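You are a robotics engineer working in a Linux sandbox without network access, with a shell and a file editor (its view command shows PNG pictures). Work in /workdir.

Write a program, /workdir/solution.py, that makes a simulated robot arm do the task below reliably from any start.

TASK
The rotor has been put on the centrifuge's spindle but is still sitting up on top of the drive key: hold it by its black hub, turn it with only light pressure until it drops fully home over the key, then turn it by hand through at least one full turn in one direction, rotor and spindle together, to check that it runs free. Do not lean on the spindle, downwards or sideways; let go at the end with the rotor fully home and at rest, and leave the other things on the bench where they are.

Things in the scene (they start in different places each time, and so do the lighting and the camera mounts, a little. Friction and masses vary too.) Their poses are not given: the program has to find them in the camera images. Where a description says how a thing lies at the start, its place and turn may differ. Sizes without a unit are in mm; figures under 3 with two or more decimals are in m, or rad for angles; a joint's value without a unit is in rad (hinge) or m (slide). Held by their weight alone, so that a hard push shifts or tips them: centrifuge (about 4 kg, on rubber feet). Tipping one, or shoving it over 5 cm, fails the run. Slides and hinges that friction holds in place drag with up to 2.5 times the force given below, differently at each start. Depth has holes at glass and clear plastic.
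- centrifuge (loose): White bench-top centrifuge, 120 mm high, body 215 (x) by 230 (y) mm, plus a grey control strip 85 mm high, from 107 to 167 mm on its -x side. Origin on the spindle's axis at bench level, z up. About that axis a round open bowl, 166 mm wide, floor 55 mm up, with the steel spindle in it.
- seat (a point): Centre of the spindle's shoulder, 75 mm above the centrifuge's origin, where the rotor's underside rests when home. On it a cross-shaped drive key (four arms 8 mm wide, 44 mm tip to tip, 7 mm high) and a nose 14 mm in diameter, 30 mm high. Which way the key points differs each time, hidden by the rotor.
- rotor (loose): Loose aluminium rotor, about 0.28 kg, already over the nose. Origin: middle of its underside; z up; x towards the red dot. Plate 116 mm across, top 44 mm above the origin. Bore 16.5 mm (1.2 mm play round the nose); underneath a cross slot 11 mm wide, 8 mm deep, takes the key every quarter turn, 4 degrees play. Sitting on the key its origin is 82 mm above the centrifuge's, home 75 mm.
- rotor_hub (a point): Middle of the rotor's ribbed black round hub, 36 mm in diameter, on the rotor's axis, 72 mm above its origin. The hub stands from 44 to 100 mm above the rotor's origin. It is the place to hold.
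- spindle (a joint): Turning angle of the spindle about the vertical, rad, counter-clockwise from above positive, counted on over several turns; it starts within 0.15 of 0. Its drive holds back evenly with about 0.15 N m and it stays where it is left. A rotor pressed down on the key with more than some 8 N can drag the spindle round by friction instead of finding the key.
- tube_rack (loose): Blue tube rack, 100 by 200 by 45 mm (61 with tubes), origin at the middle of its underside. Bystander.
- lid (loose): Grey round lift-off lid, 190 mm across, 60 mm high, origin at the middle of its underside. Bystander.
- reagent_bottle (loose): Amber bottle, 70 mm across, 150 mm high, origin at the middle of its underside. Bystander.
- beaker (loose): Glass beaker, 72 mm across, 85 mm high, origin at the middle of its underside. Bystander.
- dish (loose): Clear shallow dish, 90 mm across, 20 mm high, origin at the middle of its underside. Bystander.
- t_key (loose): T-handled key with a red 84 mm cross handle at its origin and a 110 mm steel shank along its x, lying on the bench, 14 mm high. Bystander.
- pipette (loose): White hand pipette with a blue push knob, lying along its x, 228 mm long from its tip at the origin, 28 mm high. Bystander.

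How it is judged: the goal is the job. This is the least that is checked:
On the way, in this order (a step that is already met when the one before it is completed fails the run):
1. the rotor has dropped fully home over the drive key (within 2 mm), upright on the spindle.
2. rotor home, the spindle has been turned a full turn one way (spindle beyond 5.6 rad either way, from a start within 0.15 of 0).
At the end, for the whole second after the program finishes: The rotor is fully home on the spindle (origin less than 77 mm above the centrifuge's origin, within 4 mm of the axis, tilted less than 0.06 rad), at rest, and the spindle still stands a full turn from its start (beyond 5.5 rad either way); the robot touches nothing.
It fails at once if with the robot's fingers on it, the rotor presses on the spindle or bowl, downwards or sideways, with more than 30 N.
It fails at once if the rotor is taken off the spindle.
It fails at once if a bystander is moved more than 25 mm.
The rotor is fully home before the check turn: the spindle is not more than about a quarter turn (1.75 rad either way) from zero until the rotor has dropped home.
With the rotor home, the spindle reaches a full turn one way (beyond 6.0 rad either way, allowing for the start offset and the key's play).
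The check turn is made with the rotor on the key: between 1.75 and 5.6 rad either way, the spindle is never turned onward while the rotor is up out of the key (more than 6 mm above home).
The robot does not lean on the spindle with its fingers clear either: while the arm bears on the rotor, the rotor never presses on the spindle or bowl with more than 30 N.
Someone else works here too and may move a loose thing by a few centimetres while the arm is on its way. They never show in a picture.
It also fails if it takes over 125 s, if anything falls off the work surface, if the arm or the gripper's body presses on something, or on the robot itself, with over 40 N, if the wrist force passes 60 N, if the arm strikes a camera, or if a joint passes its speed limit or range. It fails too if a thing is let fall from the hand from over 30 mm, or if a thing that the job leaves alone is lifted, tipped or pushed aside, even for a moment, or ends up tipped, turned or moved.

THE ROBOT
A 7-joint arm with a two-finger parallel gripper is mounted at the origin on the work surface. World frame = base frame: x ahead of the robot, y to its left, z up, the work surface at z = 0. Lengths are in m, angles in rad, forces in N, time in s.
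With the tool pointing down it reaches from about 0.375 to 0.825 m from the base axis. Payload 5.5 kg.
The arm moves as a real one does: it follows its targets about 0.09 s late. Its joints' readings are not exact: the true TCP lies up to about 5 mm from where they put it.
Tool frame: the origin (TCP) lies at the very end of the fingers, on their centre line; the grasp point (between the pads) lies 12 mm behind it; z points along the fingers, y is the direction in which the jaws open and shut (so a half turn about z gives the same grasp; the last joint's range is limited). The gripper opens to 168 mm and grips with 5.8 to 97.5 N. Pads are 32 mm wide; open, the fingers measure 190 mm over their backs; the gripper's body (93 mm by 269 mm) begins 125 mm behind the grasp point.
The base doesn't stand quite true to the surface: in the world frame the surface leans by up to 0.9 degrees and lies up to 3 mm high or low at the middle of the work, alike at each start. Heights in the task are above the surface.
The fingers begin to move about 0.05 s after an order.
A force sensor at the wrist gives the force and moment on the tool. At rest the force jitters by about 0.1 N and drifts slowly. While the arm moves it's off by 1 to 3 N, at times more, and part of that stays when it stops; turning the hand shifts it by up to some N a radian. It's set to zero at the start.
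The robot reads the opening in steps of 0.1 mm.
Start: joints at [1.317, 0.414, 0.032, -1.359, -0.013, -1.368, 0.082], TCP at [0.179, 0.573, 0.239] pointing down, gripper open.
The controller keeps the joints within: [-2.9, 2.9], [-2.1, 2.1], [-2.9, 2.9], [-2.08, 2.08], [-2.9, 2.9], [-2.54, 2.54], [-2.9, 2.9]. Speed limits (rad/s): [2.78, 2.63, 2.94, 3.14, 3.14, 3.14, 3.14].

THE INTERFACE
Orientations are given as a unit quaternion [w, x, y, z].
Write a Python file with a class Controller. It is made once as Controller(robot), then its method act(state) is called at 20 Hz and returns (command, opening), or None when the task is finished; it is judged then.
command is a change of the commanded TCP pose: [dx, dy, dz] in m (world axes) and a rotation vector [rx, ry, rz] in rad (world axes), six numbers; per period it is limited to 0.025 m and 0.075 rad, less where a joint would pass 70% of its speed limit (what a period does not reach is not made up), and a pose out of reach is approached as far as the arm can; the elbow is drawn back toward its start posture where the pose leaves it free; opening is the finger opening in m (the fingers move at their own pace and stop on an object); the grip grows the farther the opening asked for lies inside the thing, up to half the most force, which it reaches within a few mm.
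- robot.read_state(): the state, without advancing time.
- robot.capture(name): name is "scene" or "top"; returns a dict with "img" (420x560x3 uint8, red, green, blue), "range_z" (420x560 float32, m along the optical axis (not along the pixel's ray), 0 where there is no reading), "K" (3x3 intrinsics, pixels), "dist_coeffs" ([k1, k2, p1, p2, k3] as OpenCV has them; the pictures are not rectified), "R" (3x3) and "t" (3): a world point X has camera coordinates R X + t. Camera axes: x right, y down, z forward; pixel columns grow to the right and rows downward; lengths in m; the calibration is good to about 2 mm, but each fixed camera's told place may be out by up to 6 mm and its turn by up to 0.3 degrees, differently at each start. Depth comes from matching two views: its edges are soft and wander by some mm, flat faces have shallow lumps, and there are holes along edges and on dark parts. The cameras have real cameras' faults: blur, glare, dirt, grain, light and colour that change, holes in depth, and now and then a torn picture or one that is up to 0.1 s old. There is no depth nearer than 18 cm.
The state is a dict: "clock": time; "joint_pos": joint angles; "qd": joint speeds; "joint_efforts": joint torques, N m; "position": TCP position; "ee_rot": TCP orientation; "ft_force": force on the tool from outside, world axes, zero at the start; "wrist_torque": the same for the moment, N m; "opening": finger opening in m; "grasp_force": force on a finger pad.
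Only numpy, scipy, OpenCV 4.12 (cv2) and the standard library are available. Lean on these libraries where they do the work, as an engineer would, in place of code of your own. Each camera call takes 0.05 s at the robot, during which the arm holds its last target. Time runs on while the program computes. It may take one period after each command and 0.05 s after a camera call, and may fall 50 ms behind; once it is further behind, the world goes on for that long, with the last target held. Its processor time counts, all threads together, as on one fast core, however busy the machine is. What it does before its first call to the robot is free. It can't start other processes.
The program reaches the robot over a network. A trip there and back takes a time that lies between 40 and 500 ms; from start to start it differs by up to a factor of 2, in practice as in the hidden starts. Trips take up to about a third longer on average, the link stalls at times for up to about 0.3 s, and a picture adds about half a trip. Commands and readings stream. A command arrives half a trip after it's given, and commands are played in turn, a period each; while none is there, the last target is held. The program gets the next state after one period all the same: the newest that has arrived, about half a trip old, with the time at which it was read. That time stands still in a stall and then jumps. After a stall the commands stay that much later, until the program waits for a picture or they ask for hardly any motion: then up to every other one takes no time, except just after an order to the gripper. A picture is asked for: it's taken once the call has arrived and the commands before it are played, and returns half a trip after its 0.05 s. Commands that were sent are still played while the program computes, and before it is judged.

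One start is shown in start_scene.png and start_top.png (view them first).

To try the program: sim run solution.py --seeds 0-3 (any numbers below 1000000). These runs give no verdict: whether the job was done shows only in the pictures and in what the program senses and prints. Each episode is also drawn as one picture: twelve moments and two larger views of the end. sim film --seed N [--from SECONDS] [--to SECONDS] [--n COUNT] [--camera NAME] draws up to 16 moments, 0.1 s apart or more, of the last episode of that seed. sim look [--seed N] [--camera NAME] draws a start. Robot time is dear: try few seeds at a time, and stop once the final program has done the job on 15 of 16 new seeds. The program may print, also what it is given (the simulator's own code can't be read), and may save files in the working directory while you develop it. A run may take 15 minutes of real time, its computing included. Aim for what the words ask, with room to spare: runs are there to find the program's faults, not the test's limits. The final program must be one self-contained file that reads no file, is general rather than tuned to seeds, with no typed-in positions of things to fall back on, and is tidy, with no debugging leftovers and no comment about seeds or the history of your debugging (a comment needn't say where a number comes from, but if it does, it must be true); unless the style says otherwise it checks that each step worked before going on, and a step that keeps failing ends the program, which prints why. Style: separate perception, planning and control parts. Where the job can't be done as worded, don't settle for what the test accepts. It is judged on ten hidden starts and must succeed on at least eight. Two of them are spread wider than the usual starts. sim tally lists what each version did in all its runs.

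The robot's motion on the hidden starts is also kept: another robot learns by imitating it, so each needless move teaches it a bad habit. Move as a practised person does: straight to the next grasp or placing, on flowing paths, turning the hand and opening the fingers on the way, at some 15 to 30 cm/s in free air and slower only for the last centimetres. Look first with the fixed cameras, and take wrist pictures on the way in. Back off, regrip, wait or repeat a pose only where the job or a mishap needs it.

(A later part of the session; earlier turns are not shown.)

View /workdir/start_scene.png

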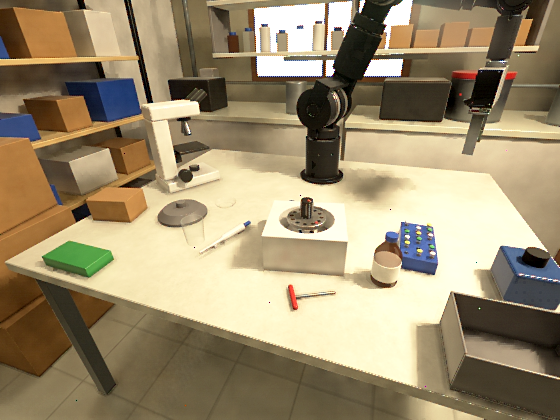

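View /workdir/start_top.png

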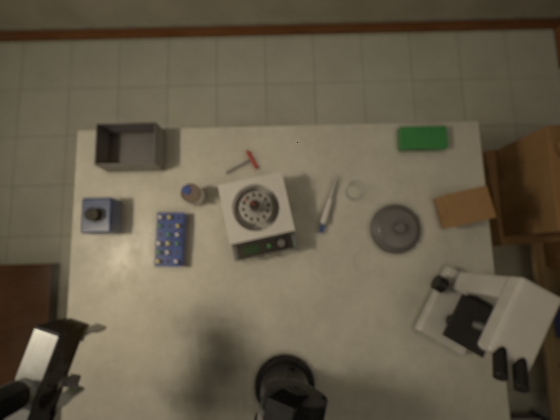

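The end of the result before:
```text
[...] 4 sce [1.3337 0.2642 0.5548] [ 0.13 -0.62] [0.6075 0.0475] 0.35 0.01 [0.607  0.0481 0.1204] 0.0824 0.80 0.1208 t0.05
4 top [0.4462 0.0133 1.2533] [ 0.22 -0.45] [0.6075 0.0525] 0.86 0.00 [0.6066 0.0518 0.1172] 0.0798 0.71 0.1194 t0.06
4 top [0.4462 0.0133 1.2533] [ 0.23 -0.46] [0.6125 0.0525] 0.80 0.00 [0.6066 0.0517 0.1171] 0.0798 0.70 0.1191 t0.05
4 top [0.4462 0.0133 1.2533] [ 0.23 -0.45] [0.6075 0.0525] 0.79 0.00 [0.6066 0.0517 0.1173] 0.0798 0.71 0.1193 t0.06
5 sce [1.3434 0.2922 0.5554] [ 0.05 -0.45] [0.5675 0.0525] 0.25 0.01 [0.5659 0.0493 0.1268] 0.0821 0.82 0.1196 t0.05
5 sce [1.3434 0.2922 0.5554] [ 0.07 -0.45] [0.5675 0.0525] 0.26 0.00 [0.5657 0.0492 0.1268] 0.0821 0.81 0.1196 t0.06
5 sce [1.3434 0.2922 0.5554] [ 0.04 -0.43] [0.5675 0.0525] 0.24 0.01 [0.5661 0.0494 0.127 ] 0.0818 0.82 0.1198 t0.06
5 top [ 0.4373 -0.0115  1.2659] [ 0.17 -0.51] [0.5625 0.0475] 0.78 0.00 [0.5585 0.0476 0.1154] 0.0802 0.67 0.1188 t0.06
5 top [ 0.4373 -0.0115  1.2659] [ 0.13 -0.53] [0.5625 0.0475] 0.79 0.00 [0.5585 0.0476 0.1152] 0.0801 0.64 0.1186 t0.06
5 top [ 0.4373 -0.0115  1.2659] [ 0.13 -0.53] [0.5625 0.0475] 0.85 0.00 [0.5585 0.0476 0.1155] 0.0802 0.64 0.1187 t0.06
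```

```bash
cd /workdir; cat perc.py | sed '/^if __name__/,$d' > exp1.py; cat >> exp1.py <<'E'
import pickle
from scipy.spatial.transform import Rotation as Rot
def quat(q): return Rot.from_quat(np.r_[q[1:],q[0]])
class Controller:
    def __init__(s,robot):
        s.r=robot; s.log=[]; s.pics=[]; s.tag=''; s.g=s.run()
    def act(s,st):
        s.st=st
        try: out=next(s.g)
        except StopIteration:
            pickle.dump((s.log,s.pics),open('/workdir/data/e1_%d.pkl'%int(s.hub[0]*1e3),'wb')); return None
        s.log.append((s.tag,st,s.p.copy(),s.yaw,s.op)); return out
    def ori(s,yaw,n): 
        return Rot.from_rotvec(np.cross([0,0,1],n))*Rot.from_euler('z',yaw)*Rot.from_euler('x',np.pi)
    def step(s,p,yaw,op,n=None):
        R=s.ori(yaw,s.n if n is None else n); d=np.r_[p-s.p,(R*s.R.inv()).as_rotvec()]
        s.p=np.array(p);s.R=R;s.yaw=yaw;s.op=op
        return d,op
    def move(s,p,yaw,op,T):
        p0,y0,o0=s.p.copy(),s.yaw,s.op;N=int(T*20)
        for i in range(1,N+1):
            u=i/N;u=u*u*(3-2*u)
            yield s.step(p0+(p-p0)*u,y0+(yaw-y0)*u,o0+(op-o0)*u)
    def hold(s,T): yield from s.move(s.p,s.yaw,s.op,T)
    def run(s):
        st=s.st; s.p=st['position'].copy(); s.R=quat(st['ee_rot']); x=s.R.apply([1,0,0]); s.yaw=np.arctan2(x[1],x[0]); s.op=.168
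        E=[];PL=[]
        for n in('top','scene'):
            c=s.r.capture(n);s.pics.append((n,c,st));v=View(c);pl=bench(v);E.append(rim(v,coarse(v,pl)[0],pl)[0]);PL.append(pl)
        pl=np.mean(PL,0);s.n=np.array([-pl[0],-pl[1],1]);s.hub=hub=np.mean(E,0);print(E)
        yaw=np.arctan2(hub[1],hub[0])+2.65
        s.tag='go';yield from s.move(hub+[0,0,.11],yaw,.09,2.8)
        s.tag='down';yield from s.move(hub+[0,0,.024],yaw,.09,1)
        yield from s.hold(.3)
        for i in range(2): s.pics.append(('scene',s.r.capture('scene'),s.r.read_state()))
        s.pics.append(('top',s.r.capture('top'),s.r.read_state()))
        yield from s.hold(.5)
        s.tag='freeturn';yield from s.move(s.p,yaw-1.5,.07,3);yield from s.hold(.7)
        yield from s.move(s.p,yaw,.06,1.5);yield from s.hold(1)
        s.pics.append(('scene',s.r.capture('scene'),s.r.read_state()))
        yield from s.hold(.5)
        f0=s.st['ft_force'].copy(); s.tag='close'
        while s.op>.0345:
            y=s.R.apply([0,1,0]);fy=(s.st['ft_force']-f0)@y
            if abs(fy)>1.5: yield s.step(s.p+y*np.sign(fy)*.0001,s.yaw,s.op)
            else: yield s.step(s.p,s.yaw,s.op-.0002)
        yield from s.hold(1)
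        for name,ax in(('x',s.R.apply([1,0,0])),('y',s.R.apply([0,1,0])),('z',np.array([0,0,-1]))):
            s.tag='probe'+name;p0=s.p.copy()
            for sg in(1,-1):
                for i in range(30):
                    if abs((s.st['ft_force']-f0)@ax)>8 and i>10: break
                    yield s.step(s.p+ax*sg*(.0001 if name!='z' else .00005),s.yaw,s.op)
                yield from s.move(p0,s.yaw,s.op,.5);yield from s.hold(.5)
        s.tag='turn'
        for i in range(140):
            f=s.st['ft_force']-f0; d=np.r_[np.clip(f[:2]*.00002,-.0002,.0002),0]
            yield s.step(s.p+d,s.yaw-.0125,s.op)
        s.tag='end';yield from s.hold(.5);yield from s.move(s.p,s.yaw,.08,1);yield from s.hold(1)
E
sim run exp1.py --seeds 0; ls data pics
```

```text
seed 0: ran (44.87 s)
  peaks (forces smoothed over 0.04 s; joint_speed as a share of its limit): {'wrist_N': 27.37, 'joint_speed': 0.46}
  printed:
    [array([0.43469946, 0.14233017, 0.11608197]), array([0.42981326, 0.14048938, 0.12705441])]
seed 0 drawn, picture: /workdir/pics/film_7_0.png
1 run
data:
c0.pkl
c1.pkl
c2.pkl
c3.pkl
c4.pkl
c5.pkl
e1_432.pkl

pics:
film_7_0.png
```

```bash
cd /workdir; cat > plot.py <<'E'
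import numpy as np,cv2
def plot(t,panels,fn,tags=None,W=1700,H=170):
    ims=[]
    for name,Y in panels:
        Y=np.asarray(Y,float).reshape(len(t),-1);im=np.full((H,W,3),255,np.uint8)
        lo,hi=np.nanmin(Y),np.nanmax(Y);hi+=1e-9
        X=(60+(t-t[0])/(t[-1]-t[0])*(W-70))
        for v in np.linspace(lo,hi,5):
            y=int(H-10-(v-lo)/(hi-lo)*(H-20));cv2.line(im,(60,y),(W,y),(225,225,225));cv2.putText(im,'%.3g'%v,(0,y+4),0,.4,(0,0,0))
        for s in range(int(t[0])+1,int(t[-1])+1):
            x=int(np.interp(s,t,X));cv2.line(im,(x,0),(x,H),(235,235,235));cv2.putText(im,str(s),(x,H-1),0,.3,(0,0,0))
        if tags is not None:
            for i in range(1,len(t)):
                if tags[i]!=tags[i-1]: cv2.line(im,(int(X[i]),0),(int(X[i]),H),(150,150,150));cv2.putText(im,tags[i],(int(X[i]),24),0,.35,(90,90,90))
        for j in range(Y.shape[1]):
            cv2.polylines(im,[np.c_[X,H-10-(Y[:,j]-lo)/(hi-lo)*(H-20)].astype(np.int32)],False,[(0,0,220),(0,160,0),(220,0,0),(0,0,0),(200,0,200),(200,200,0),(0,150,255)][j],1,cv2.LINE_AA)
        cv2.putText(im,name,(65,12),0,.45,(0,0,0));ims.append(im)
    cv2.imwrite(fn,np.vstack(ims))
E
cat > a1.py <<'E'
import pickle,sys,numpy as np,cv2
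from plot import plot
from exp1 import quat,View
log,pics=pickle.load(open(sys.argv[1],'rb'))
g=lambda k,L:np.array([l[1][k] for l in L])
def P(L,fn):
    t=g('clock',L);F=g('ft_force',L);R=[quat(q) for q in g('ee_rot',L)]
    Ft=np.array([r.inv().apply(f) for r,f in zip(R,F)]);p=g('position',L);pc=np.array([l[2] for l in L])
    Mt=np.array([r.inv().apply(f) for r,f in zip(R,g('wrist_torque',L))])
    plot(t,[('F world',F),('F tool',Ft),('M tool',Mt),('pos/cmd',np.c_[p-pc[-1],pc-pc[-1]]*1e3),('q',g('joint_pos',L)),('op',np.c_[g('opening',L),[l[4] for l in L]]*1e3),('grasp',g('grasp_force',L)),('tau7',g('joint_efforts',L)[:,6])],fn,[l[0] for l in L])
i=[l[0] for l in log].index('close')
P(log[:i],'a.png');P(log[i:],'b.png')
o=[]
for n,c,st in pics[2:]:
    if n!='scene':continue
    v=View(c);u0,v0=v.project(st['position']).astype(int);s=(slice(v0-60,v0+40),slice(u0-50,u0+50))
    d=cv2.applyColorMap(np.clip((c['range_z'][s]-(v.R@st['position']+v.t)[2]+.06)/.12*255,0,255).astype(np.uint8),cv2.COLORMAP_TURBO); d[c['range_z'][s]==0]=0
    o.append(np.vstack([cv2.resize(c['img'][s][...,::-1],None,fx=6,fy=6,interpolation=cv2.INTER_CUBIC),cv2.resize(d,None,fx=6,fy=6,interpolation=0)]))
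cv2.imwrite('c.png',np.hstack(o))
E
python3 a1.py data/e1_432.pkl
```

View /workdir/a.png

View /workdir/b.png

View /workdir/c.png

View /workdir/pics/film_7_0.png

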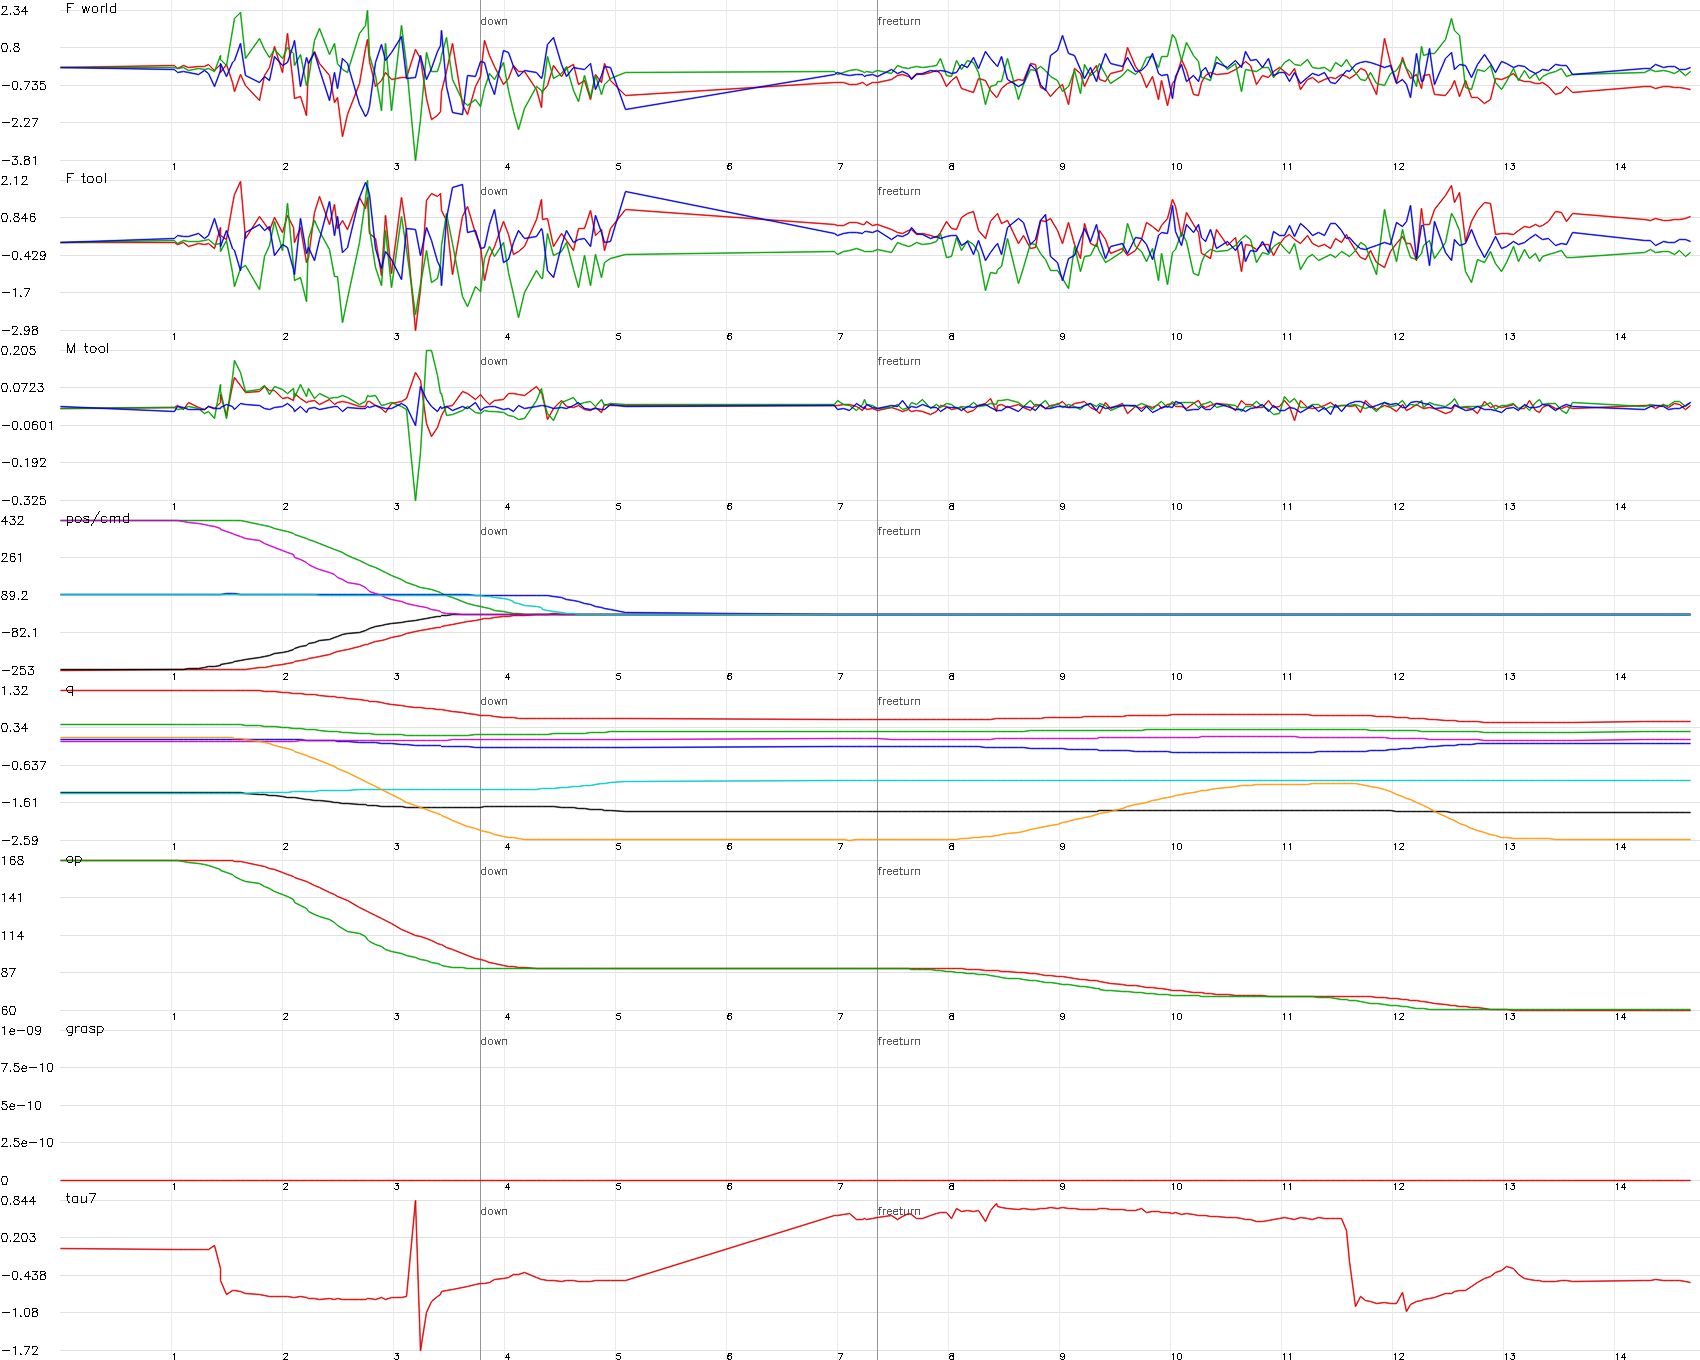

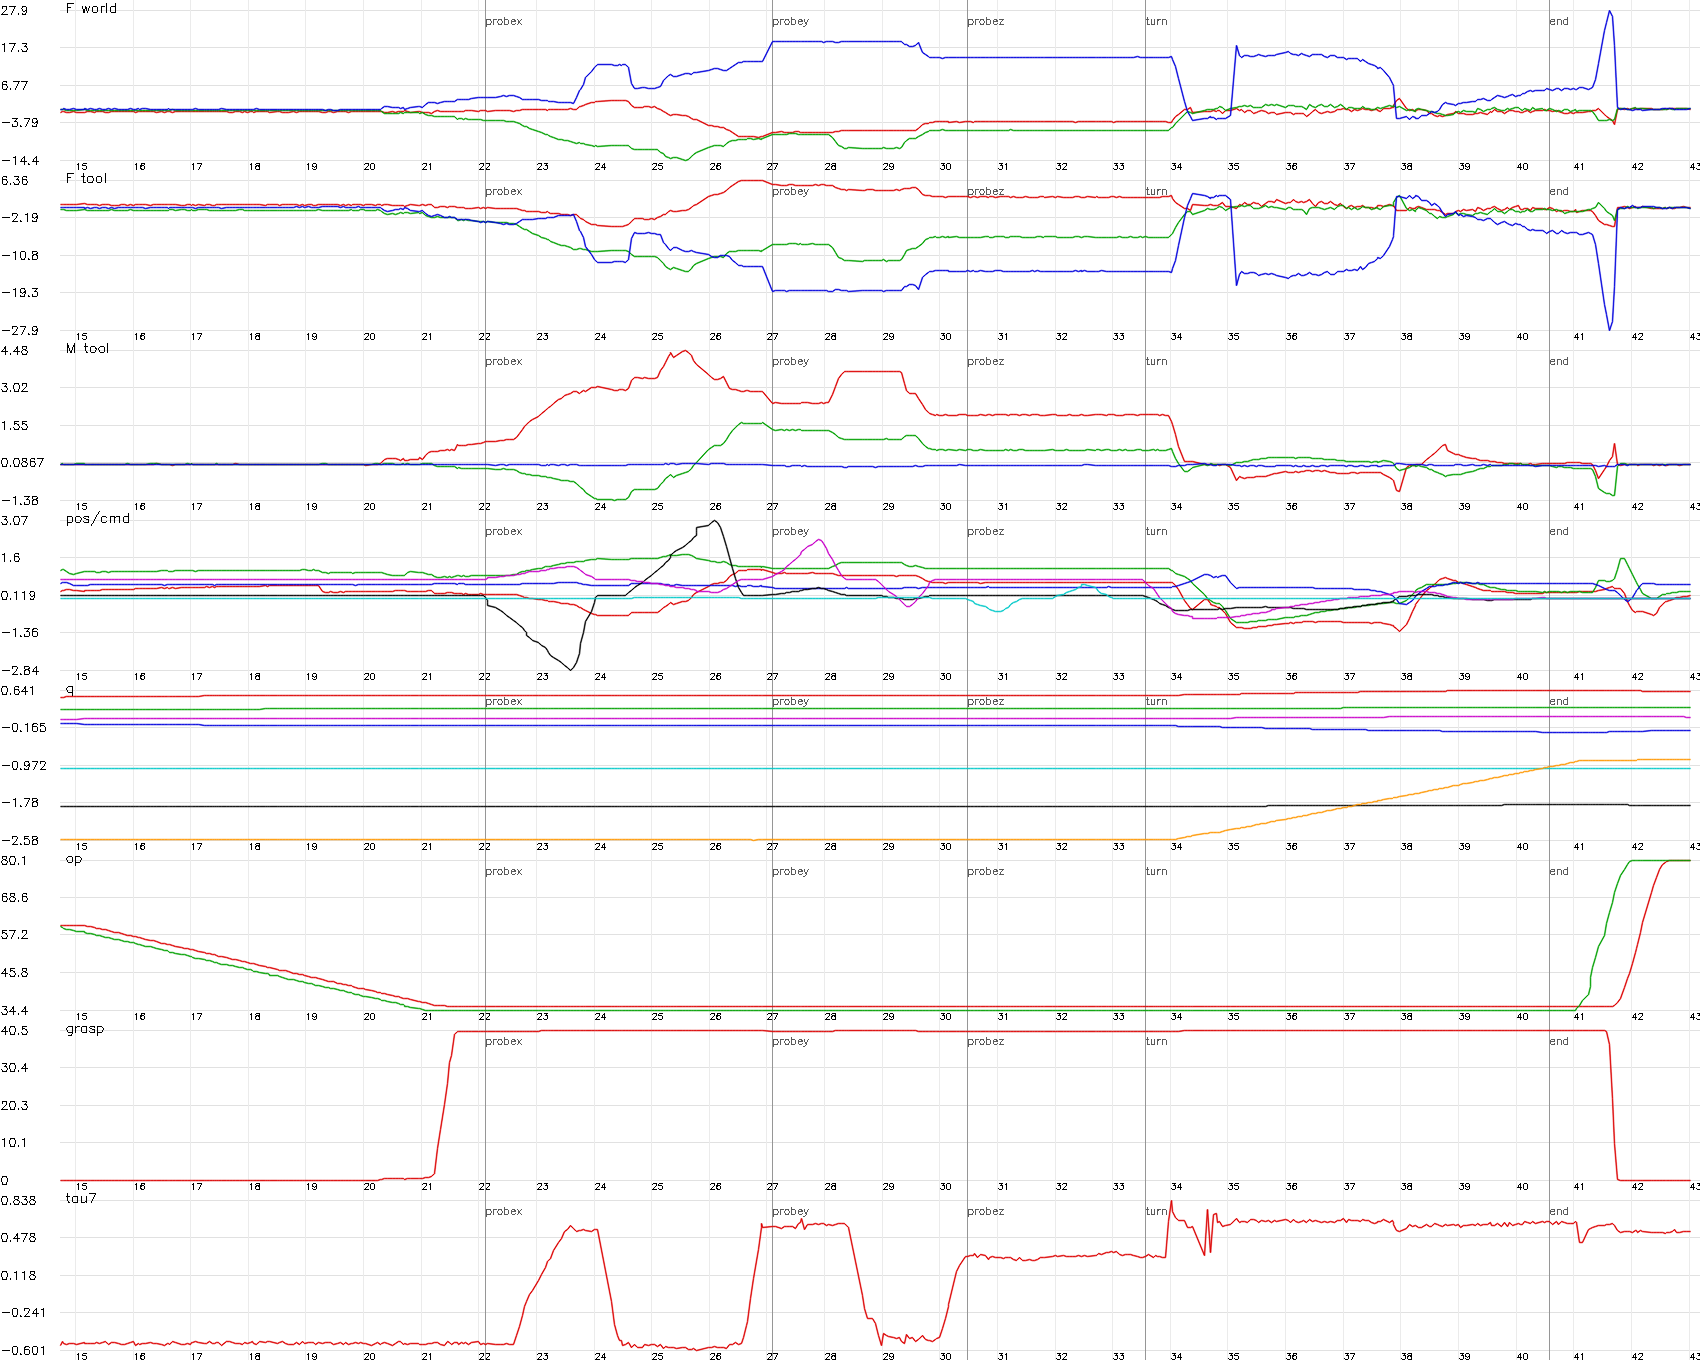

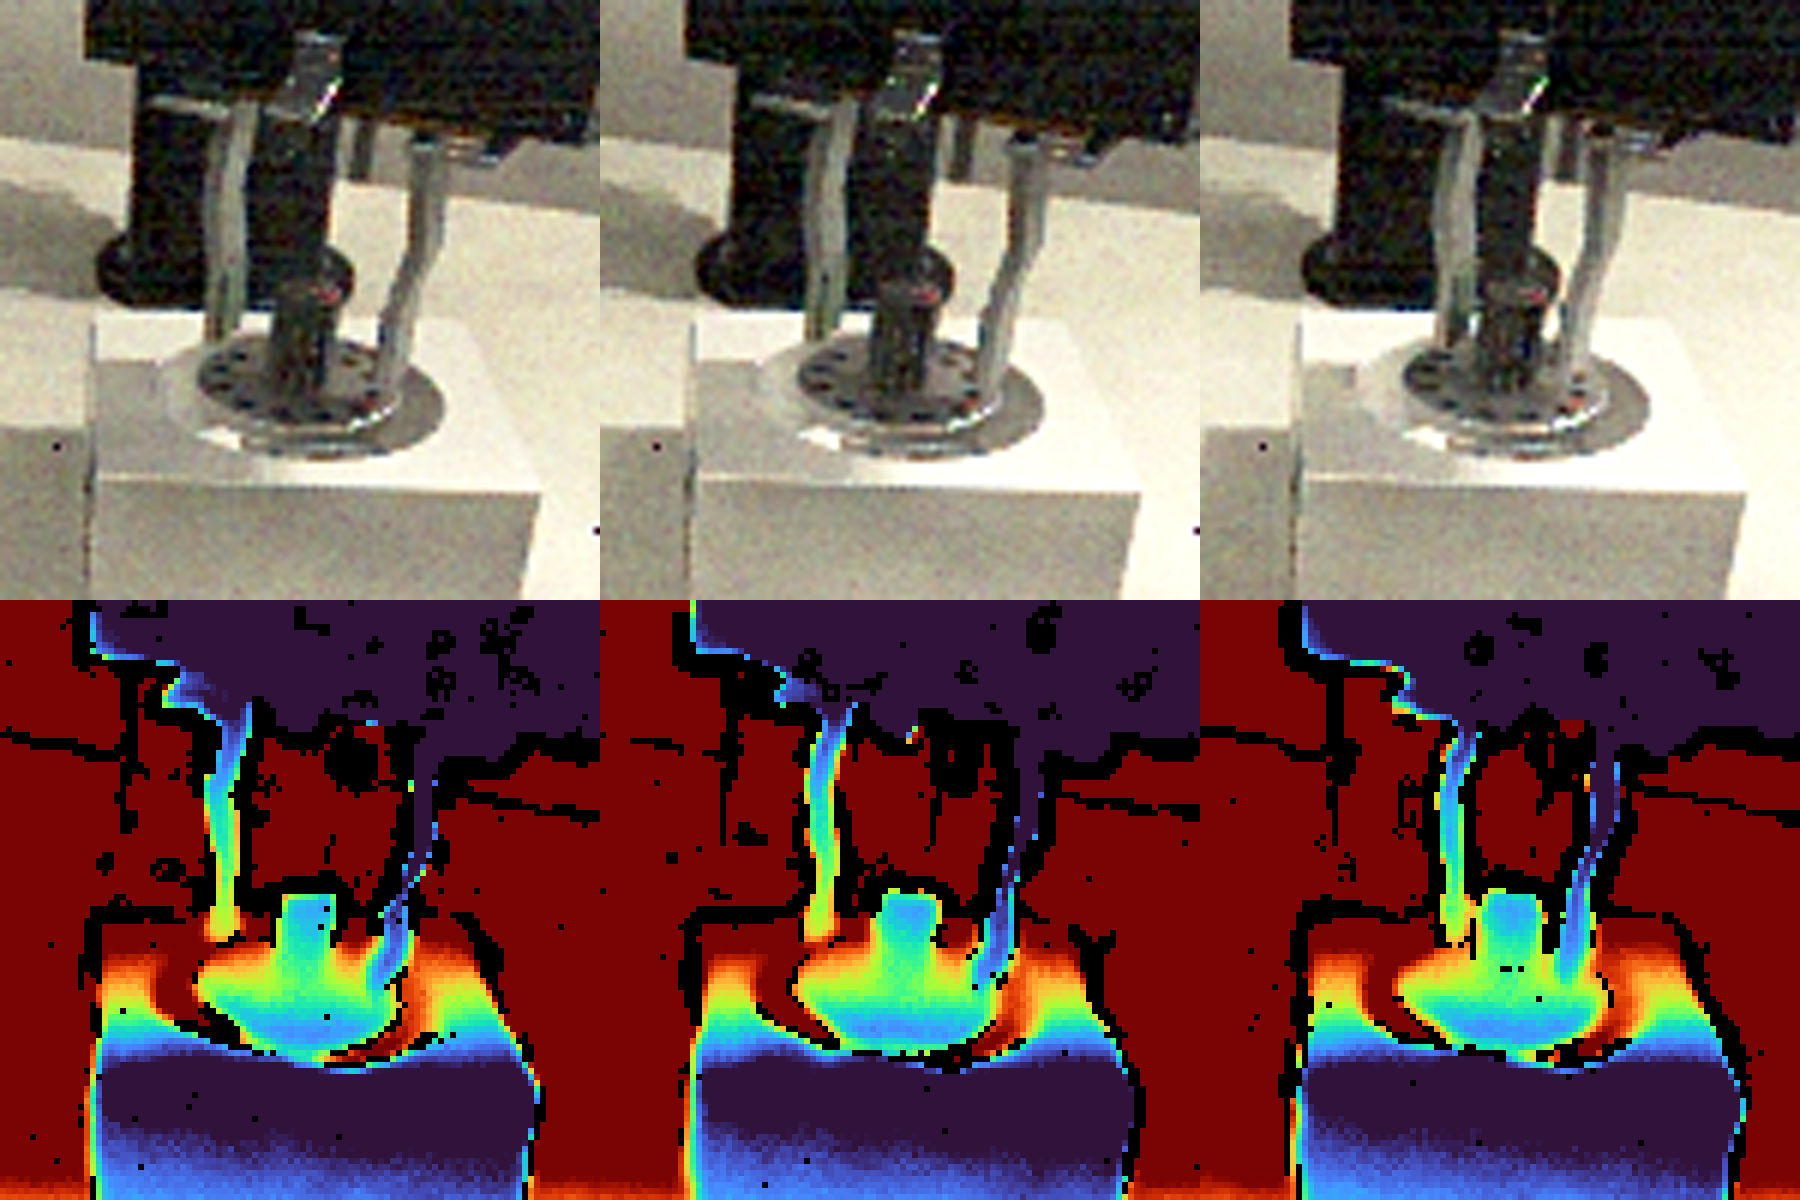

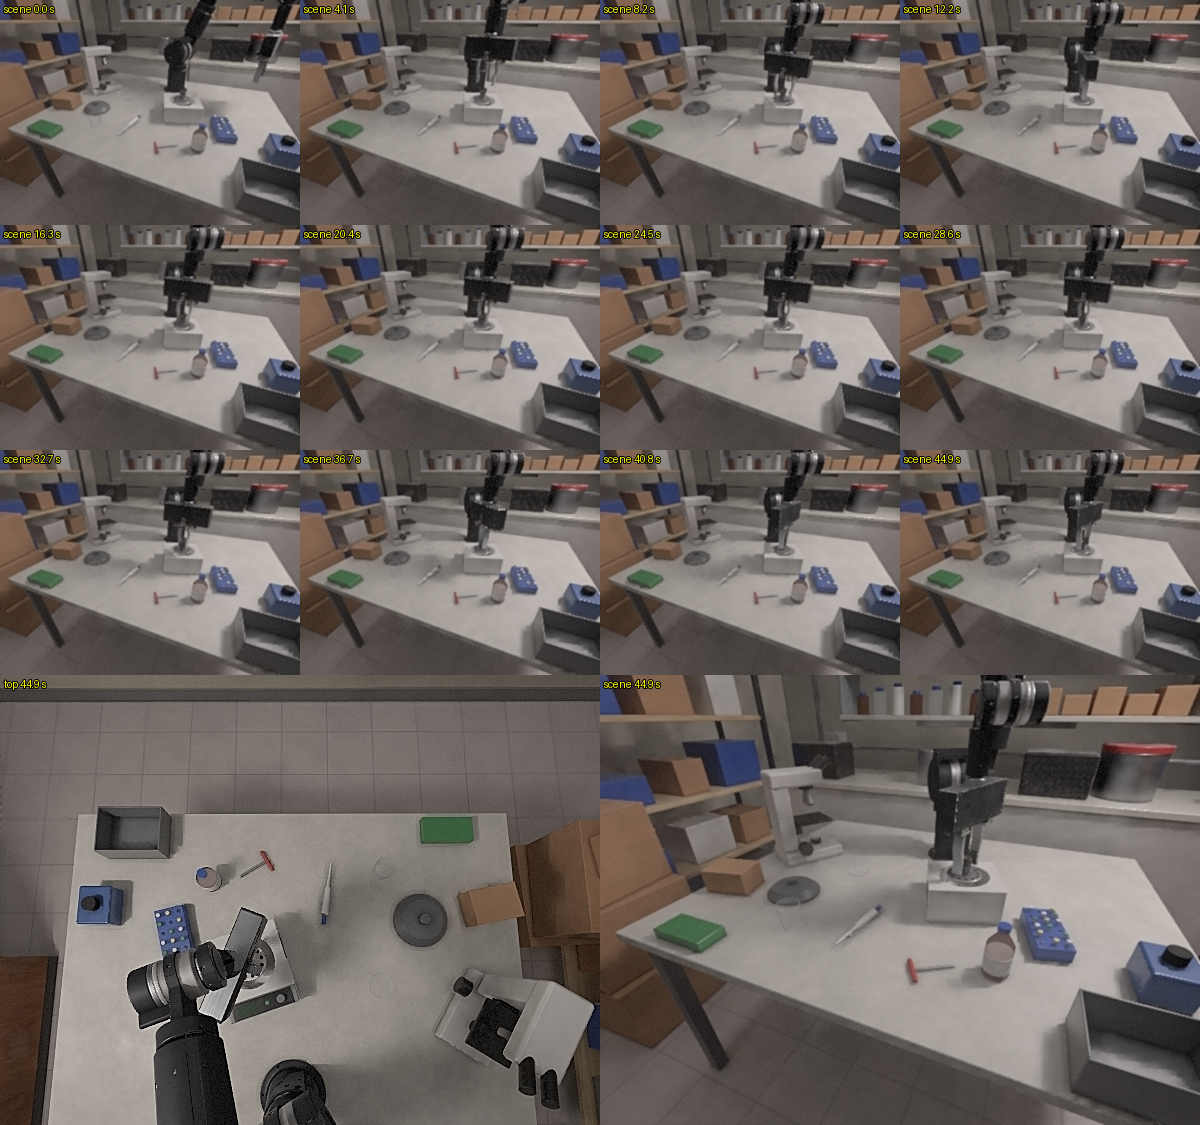

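```bash
cd /workdir; cat > a2.py <<'E'
import pickle,sys,numpy as np
from exp1 import quat
np.set_printoptions(precision=2,suppress=True,linewidth=200,floatmode='fixed',sign=' ')
log,pics=pickle.load(open(sys.argv[1],'rb'))
for tag,st,p,yaw,op in [l[:5] for l in log]:
    t=st['clock']
    if any(float(a)<t<float(b) for a,b in zip(sys.argv[2::2],sys.argv[3::2])):
        R=quat(st['ee_rot']).inv()
        print(tag,'%.2f op %.2f %.2f g %.2f'%(t,op*1e3,st['opening']*1e3,st['grasp_force']),R.apply(st['ft_force']),R.apply(st['wrist_torque']),(st['position']-p)*1e3,'%.3f'%st['joint_pos'][6])
E
python3 a2.py data/e1_432.pkl 20 21.8 33.8 35.3 37.6 38.2 40.8 42
```

```text
close 20.04 op 38.40 40.70 g 0.00 [ 0.73 -0.50  0.09] [-0.01  0.01  0.01] [ 0.13  0.26  0.52] -2.578
close 20.13 op 38.20 40.30 g 0.00 [ 0.73 -0.51  0.12] [ 0.01 -0.00  0.01] [ 0.12  0.26  0.51] -2.578
close 20.20 op 38.00 40.03 g 0.00 [ 0.60 -0.58  0.13] [ 0.01  0.03 -0.00] [ 0.13  0.27  0.52] -2.578
close 20.25 op 37.80 39.77 g 0.00 [ 0.70 -0.48  0.14] [ 0.00  0.03  0.01] [ 0.14  0.27  0.52] -2.578
close 20.30 op 37.60 39.63 g 0.05 [ 0.72 -0.64  0.07] [ 0.03  0.02  0.01] [ 0.14  0.27  0.53] -2.578
close 20.32 op 37.40 39.50 g 0.15 [ 0.64 -0.82 -0.04] [ 0.10  0.02  0.01] [ 0.13  0.26  0.52] -2.578
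close 20.37 op 37.20 39.37 g 0.35 [ 0.80 -1.38 -0.65] [ 0.22  0.05  0.01] [ 0.14  0.23  0.52] -2.579
close 20.42 op 37.00 39.10 g 0.41 [ 0.72 -1.44 -0.73] [ 0.26  0.05  0.01] [ 0.13  0.19  0.52] -2.579
close 20.50 op 36.80 38.84 g 0.41 [ 0.53 -1.34 -0.55] [ 0.24  0.04  0.01] [ 0.16  0.16  0.53] -2.579
close 20.55 op 36.60 38.57 g 0.38 [ 0.62 -1.41 -0.38] [ 0.24  0.03 -0.01] [ 0.16  0.15  0.54] -2.579
close 20.60 op 36.40 38.44 g 0.35 [ 0.46 -1.25 -0.42] [ 0.21  0.02 -0.00] [ 0.16  0.17  0.53] -2.579
close 20.65 op 36.20 38.17 g 0.29 [ 0.51 -1.01 -0.14] [ 0.17  0.03 -0.01] [ 0.18  0.17  0.54] -2.579
close 20.70 op 36.00 38.04 g 0.36 [ 0.52 -1.34 -0.34] [ 0.23  0.03  0.01] [ 0.19  0.17  0.54] -2.579
close 20.71 op 35.80 38.04 g 0.27 [ 0.35 -1.14  0.14] [ 0.17  0.00  0.00] [ 0.18  0.17  0.53] -2.579
close 20.71 op 35.60 38.04 g 0.27 [ 0.35 -1.14  0.14] [ 0.17  0.00  0.00] [ 0.18  0.17  0.53] -2.579
close 20.76 op 35.40 37.77 g 0.31 [ 0.63 -0.97 -0.21] [ 0.16  0.03 -0.00] [ 0.14  0.26  0.52] -2.579
close 20.81 op 35.20 37.64 g 0.34 [ 0.69 -1.17 -0.52] [ 0.21  0.03  0.01] [ 0.12  0.30  0.52] -2.579
close 20.95 op 35.00 36.97 g 0.40 [ 0.60 -1.16 -0.77] [ 0.22  0.02 -0.01] [ 0.14  0.28  0.52] -2.579
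close 20.98 op 34.80 36.97 g 0.43 [ 0.55 -1.37 -0.78] [ 0.27  0.02  0.01] [ 0.14  0.27  0.52] -2.579
close 21.02 op 34.60 36.71 g 0.37 [ 0.74 -1.13 -0.53] [ 0.22  0.04  0.00] [ 0.15  0.26  0.53] -2.579
close 21.07 op 34.40 36.58 g 0.60 [ 0.61 -1.71 -1.22] [ 0.37  0.03  0.00] [ 0.15  0.23  0.53] -2.579
close 21.13 op 34.40 36.31 g 0.80 [ 0.70 -1.95 -1.80] [ 0.48  0.06  0.01] [ 0.16  0.20  0.54] -2.579
close 21.18 op 34.40 36.18 g 0.89 [ 0.76 -2.12 -1.92] [ 0.52  0.06 -0.01] [ 0.17  0.18  0.55] -2.579
close 21.23 op 34.40 35.91 g 1.67 [ 0.17 -2.30 -1.84] [ 0.53 -0.02 -0.00] [ 0.08  0.11  0.55] -2.579
close 21.29 op 34.40 35.78 g 8.38 [ 0.17 -2.07 -1.56] [ 0.53 -0.08  0.00] [ 0.07  0.08  0.56] -2.579
close 21.34 op 34.40 35.64 g 13.78 [ 0.24 -2.29 -1.82] [ 0.57 -0.08  0.01] [ 0.07  0.09  0.57] -2.579
close 21.40 op 34.40 35.64 g 20.52 [ 0.23 -2.18 -2.16] [ 0.57 -0.08  0.01] [ 0.07  0.10  0.56] -2.579
close 21.45 op 34.40 35.51 g 26.10 [ 0.18 -2.30 -2.14] [ 0.59 -0.09  0.00] [ 0.08  0.09  0.57] -2.579
close 21.50 op 34.40 35.38 g 31.79 [ 0.30 -2.25 -2.07] [ 0.57 -0.07  0.01] [ 0.08  0.10  0.57] -2.579
close 21.52 op 34.40 35.38 g 33.67 [ 0.27 -2.14 -2.12] [ 0.58 -0.07  0.01] [ 0.08  0.09  0.56] -2.579
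close 21.57 op 34.40 35.38 g 39.42 [ 0.22 -2.16 -2.20] [ 0.56 -0.07 -0.00] [ 0.07  0.10  0.56] -2.579
close 21.62 op 34.40 35.38 g 40.16 [ 0.07 -2.88 -2.67] [ 0.80 -0.15 -0.01] [ 0.05  0.14  0.55] -2.579
close 21.64 op 34.40 35.38 g 40.21 [ 0.10 -2.83 -2.63] [ 0.77 -0.13 -0.01] [ 0.05  0.15  0.56] -2.579
close 21.69 op 34.40 35.38 g 40.25 [ 0.09 -2.76 -2.55] [ 0.74 -0.14  0.01] [ 0.05  0.13  0.55] -2.579
close 21.74 op 34.40 35.38 g 40.25 [ 0.06 -2.91 -2.55] [ 0.74 -0.15 -0.01] [ 0.03  0.14  0.56] -2.579
close 21.77 op 34.40 35.38 g 40.25 [-0.05 -2.71 -2.67] [ 0.76 -0.14 -0.00] [ 0.04  0.13  0.55] -2.579
turn 33.81 op 34.40 35.38 g 40.22 [  2.47  -6.65 -14.54] [ 1.93  0.57 -0.03] [ 0.79  1.14  0.42] -2.582
turn 33.86 op 34.40 35.38 g 40.22 [  2.51  -6.73 -14.52] [ 1.95  0.56 -0.04] [ 0.85  1.24  0.42] -2.582
turn 33.92 op 34.40 35.38 g 40.22 [  2.51  -6.82 -14.55] [ 1.94  0.57 -0.04] [ 0.91  1.37  0.42] -2.582
turn 33.97 op 34.40 35.38 g 40.22 [  2.64  -6.77 -14.50] [ 1.94  0.58 -0.02] [ 0.97  1.49  0.43] -2.582
turn 34.02 op 34.40 35.38 g 40.23 [  2.83  -5.99 -14.66] [ 1.67  0.62 -0.08] [ 1.03  1.52  0.43] -2.578
turn 34.03 op 34.40 35.38 g 40.23 [  2.22  -5.88 -13.95] [ 1.58  0.50 -0.07] [ 1.07  1.60  0.43] -2.575
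turn 34.08 op 34.40 35.38 g 40.24 [  1.30  -4.55 -12.00] [ 1.18  0.24 -0.06] [ 1.01  1.59  0.45] -2.565
turn 34.13 op 34.40 35.38 g 40.26 [ 0.82 -3.39 -8.67] [ 0.72  0.03 -0.04] [ 0.85  1.58  0.48] -2.554
turn 34.25 op 34.40 35.38 g 40.27 [-0.20 -1.62 -2.19] [ 0.15 -0.25 -0.01] [ 0.40  1.56  0.56] -2.527
turn 34.30 op 34.40 35.38 g 40.27 [-0.04 -0.82  0.62] [ 0.11 -0.25 -0.01] [ 0.21  1.49  0.60] -2.515
turn 34.35 op 34.40 35.38 g 40.27 [-0.60 -0.73  2.23] [ 0.13 -0.18  0.01] [ 0.03  1.39  0.65] -2.502
turn 34.39 op 34.40 35.38 g 40.27 [ 0.71 -1.45  3.21] [ 0.14 -0.09 -0.00] [ 0.01  1.32  0.69] -2.492
turn 34.39 op 34.40 35.38 g 40.27 [ 0.71 -1.45  3.21] [ 0.14 -0.09 -0.00] [ 0.01  1.34  0.69] -2.492
turn 34.39 op 34.40 35.38 g 40.27 [ 0.71 -1.45  3.21] [ 0.14 -0.09 -0.00] [ 0.01  1.36  0.69] -2.492
turn 34.39 op 34.40 35.38 g 40.27 [ 0.71 -1.45  3.21] [ 0.14 -0.09 -0.00] [ 0.02  1.38  0.69] -2.492
turn 34.59 op 34.40 35.38 g 40.28 [ 0.62 -0.70  2.72] [ 0.00 -0.00  0.03] [ 0.39  0.95  0.92] -2.445
turn 34.64 op 34.40 35.38 g 40.28 [ 0.55 -0.21  2.56] [-0.00 -0.02 -0.01] [ 0.39  0.78  0.93] -2.439
turn 34.69 op 34.40 35.38 g 40.28 [ 0.72 -0.41  2.24] [ 0.01 -0.00  0.01] [ 0.25  0.70  0.87] -2.431
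turn 34.70 op 34.40 35.38 g 40.28 [ 0.72 -0.41  2.45] [-0.00  0.03  0.02] [ 0.22  0.68  0.87] -2.431
turn 34.75 op 34.40 35.38 g 40.28 [ 0.44 -0.29  2.41] [-0.00  0.01 -0.02] [ 0.15  0.62  0.83] -2.428
turn 34.80 op 34.40 35.38 g 40.28 [ 0.56 -0.10  2.90] [ 0.01 -0.00 -0.03] [ 0.11  0.60  0.83] -2.422
turn 34.83 op 34.40 35.38 g 40.28 [ 0.62  0.08  2.62] [ 0.00 -0.01  0.00] [ 0.08  0.58  0.82] -2.417
turn 34.85 op 34.40 35.38 g 40.28 [ 0.73  0.39  2.76] [-0.01  0.00  0.01] [ 0.05  0.56  0.84] -2.412
turn 34.90 op 34.40 35.38 g 40.28 [ 1.27  0.02  2.73] [ 0.01  0.01  0.02] [-0.06  0.43  0.88] -2.401
turn 34.95 op 34.40 35.38 g 40.28 [ 0.30 -0.58  2.75] [-0.01 -0.00  0.00] [-0.19  0.25  0.91] -2.389
turn 35.04 op 34.40 35.38 g 40.29 [ 0.32 -0.01  1.87] [-0.10 -0.04  0.01] [-0.56 -0.06  0.63] -2.367
turn 35.14 op 34.40 35.38 g 40.30 [ -0.11   0.31 -17.80] [-0.61  0.08 -0.05] [-0.76 -0.22  0.37] -2.343
turn 35.19 op 34.40 35.38 g 40.27 [  0.71   0.39 -15.10] [-0.47  0.09 -0.05] [-0.76 -0.25  0.40] -2.331
turn 35.23 op 34.40 35.38 g 40.28 [  0.51   0.45 -14.44] [-0.51  0.10 -0.06] [-0.79 -0.25  0.41] -2.321
turn 35.28 op 34.40 35.38 g 40.28 [  1.33   0.28 -15.08] [-0.52  0.13 -0.04] [-0.82 -0.27  0.41] -2.309
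turn 37.65 op 34.40 35.38 g 40.28 [  0.45  -0.48 -11.61] [-0.31  0.13 -0.05] [-0.77 -0.33  0.24] -1.733
turn 37.70 op 34.40 35.38 g 40.28 [  0.28   0.32 -10.98] [-0.36  0.16 -0.04] [-0.80 -0.33  0.20] -1.720
turn 37.80 op 34.40 35.38 g 40.29 [ 0.86  0.65 -8.76] [-0.50  0.13 -0.03] [-0.86 -0.32  0.14] -1.696
turn 37.85 op 34.40 35.38 g 40.30 [ 0.48  0.61 -7.29] [-0.59  0.08 -0.04] [-0.92 -0.33  0.09] -1.684
turn 37.87 op 34.40 35.38 g 40.30 [ 0.41  0.65 -6.56] [-0.60  0.06 -0.04] [-0.97 -0.35  0.07] -1.680
turn 37.88 op 34.40 35.38 g 40.30 [ 0.45  1.20 -6.26] [-0.62  0.05 -0.03] [-1.03 -0.39  0.05] -1.678
turn 37.92 op 34.40 35.38 g 40.32 [-0.64  2.31  2.57] [-1.00 -0.14  0.04] [-1.19 -0.44 -0.08] -1.665
turn 37.98 op 34.40 35.38 g 40.31 [-0.66  2.89  2.62] [-1.03 -0.21  0.04] [-1.38 -0.45 -0.23] -1.653
turn 38.09 op 34.40 35.38 g 40.27 [-0.48 -0.07  2.18] [-0.11 -0.16  0.00] [-1.11 -0.35 -0.26] -1.625
turn 38.15 op 34.40 35.38 g 40.28 [-0.02 -0.49  2.89] [-0.04 -0.09  0.00] [-0.87 -0.22 -0.18] -1.610
end 40.83 op 34.40 35.38 g 40.26 [-0.51 -1.17 -5.66] [ 0.06 -0.10 -0.05] [ 0.21  0.25  0.58] -0.950
end 40.88 op 34.40 35.38 g 40.26 [-0.61 -1.13 -5.79] [ 0.10 -0.10 -0.04] [ 0.21  0.23  0.57] -0.938
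end 40.95 op 34.40 35.38 g 40.26 [-0.94 -0.72 -5.51] [ 0.07 -0.12 -0.05] [ 0.23  0.24  0.58] -0.921
end 41.00 op 34.40 35.38 g 40.26 [-0.89 -0.88 -5.69] [ 0.08 -0.14 -0.03] [ 0.23  0.25  0.57] -0.909
end 41.02 op 34.40 35.38 g 40.26 [-0.35 -0.77 -5.55] [ 0.07 -0.14 -0.02] [ 0.23  0.25  0.58] -0.903
end 41.05 op 34.73 35.38 g 40.26 [-1.09 -0.78 -5.61] [ 0.09 -0.14 -0.03] [ 0.23  0.24  0.58] -0.896
end 41.10 op 35.68 35.38 g 40.26 [-0.77 -0.89 -6.13] [ 0.10 -0.14 -0.03] [ 0.24  0.24  0.57] -0.884
end 41.15 op 37.17 35.38 g 40.26 [-0.67 -0.78 -6.00] [ 0.07 -0.14 -0.05] [ 0.26  0.22  0.58] -0.876
end 41.25 op 39.14 35.38 g 40.27 [-0.63 -0.36 -5.60] [ 0.05 -0.15 -0.05] [ 0.26  0.22  0.58] -0.872
end 41.29 op 41.53 35.38 g 40.27 [-0.60 -0.37 -5.86] [ 0.06 -0.15 -0.03] [ 0.25  0.21  0.57] -0.871
end 41.29 op 44.25 35.38 g 40.27 [-0.60 -0.37 -5.86] [ 0.06 -0.15 -0.03] [ 0.25  0.21  0.57] -0.871
end 41.33 op 47.25 35.38 g 40.27 [-0.81 -0.12 -6.06] [ 0.00 -0.19 -0.02] [ 0.25  0.23  0.57] -0.870
end 41.38 op 50.45 35.38 g 40.29 [-1.82  0.19 -8.34] [-0.23 -0.47 -0.04] [ 0.27  0.42  0.54] -0.870
end 41.42 op 53.79 35.38 g 40.31 [ -2.97   1.31 -12.70] [-0.55 -0.92 -0.05] [ 0.29  0.68  0.48] -0.869
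end 41.54 op 57.20 35.38 g 40.26 [ -3.73  -0.20 -21.99] [-0.19 -1.08 -0.05] [ 0.34  0.69  0.37] -0.868
end 41.58 op 60.61 35.38 g 40.25 [ -3.87  -0.73 -24.41] [-0.05 -1.11 -0.06] [ 0.37  0.66  0.33] -0.868
end 41.62 op 63.95 35.38 g 36.56 [ -3.92  -1.29 -27.87] [ 0.15 -1.13 -0.07] [ 0.40  0.65  0.28] -0.868
end 41.67 op 67.15 35.51 g 22.14 [ -4.32  -1.78 -25.90] [ 0.32 -1.22 -0.07] [ 0.44  0.68  0.29] -0.867
end 41.71 op 70.15 35.78 g 9.88 [ -4.32  -2.98 -17.89] [ 0.84 -1.20 -0.08] [ 0.38  0.76  0.29] -0.867
end 41.76 op 72.88 36.58 g 0.03 [ 0.01 -0.27 -0.35] [ 0.02 -0.08 -0.00] [ 0.37  1.13  0.21] -0.866
end 41.81 op 75.26 38.04 g 0.00 [ 0.20 -0.05  0.19] [-0.03  0.05 -0.01] [ 0.37  1.55  0.10] -0.866
end 41.88 op 77.23 41.36 g 0.00 [ 0.23 -0.17 -0.12] [-0.00  0.03  0.00] [ 0.19  1.56 -0.05] -0.865
end 41.93 op 78.72 44.02 g 0.00 [ 0.02  0.21 -0.01] [-0.01 -0.00 -0.02] [-0.13  1.33 -0.12] -0.865
end 41.97 op 79.67 45.62 g 0.00 [-0.14  0.02  0.20] [ 0.00  0.02 -0.00] [-0.31  1.18 -0.09] -0.865
```

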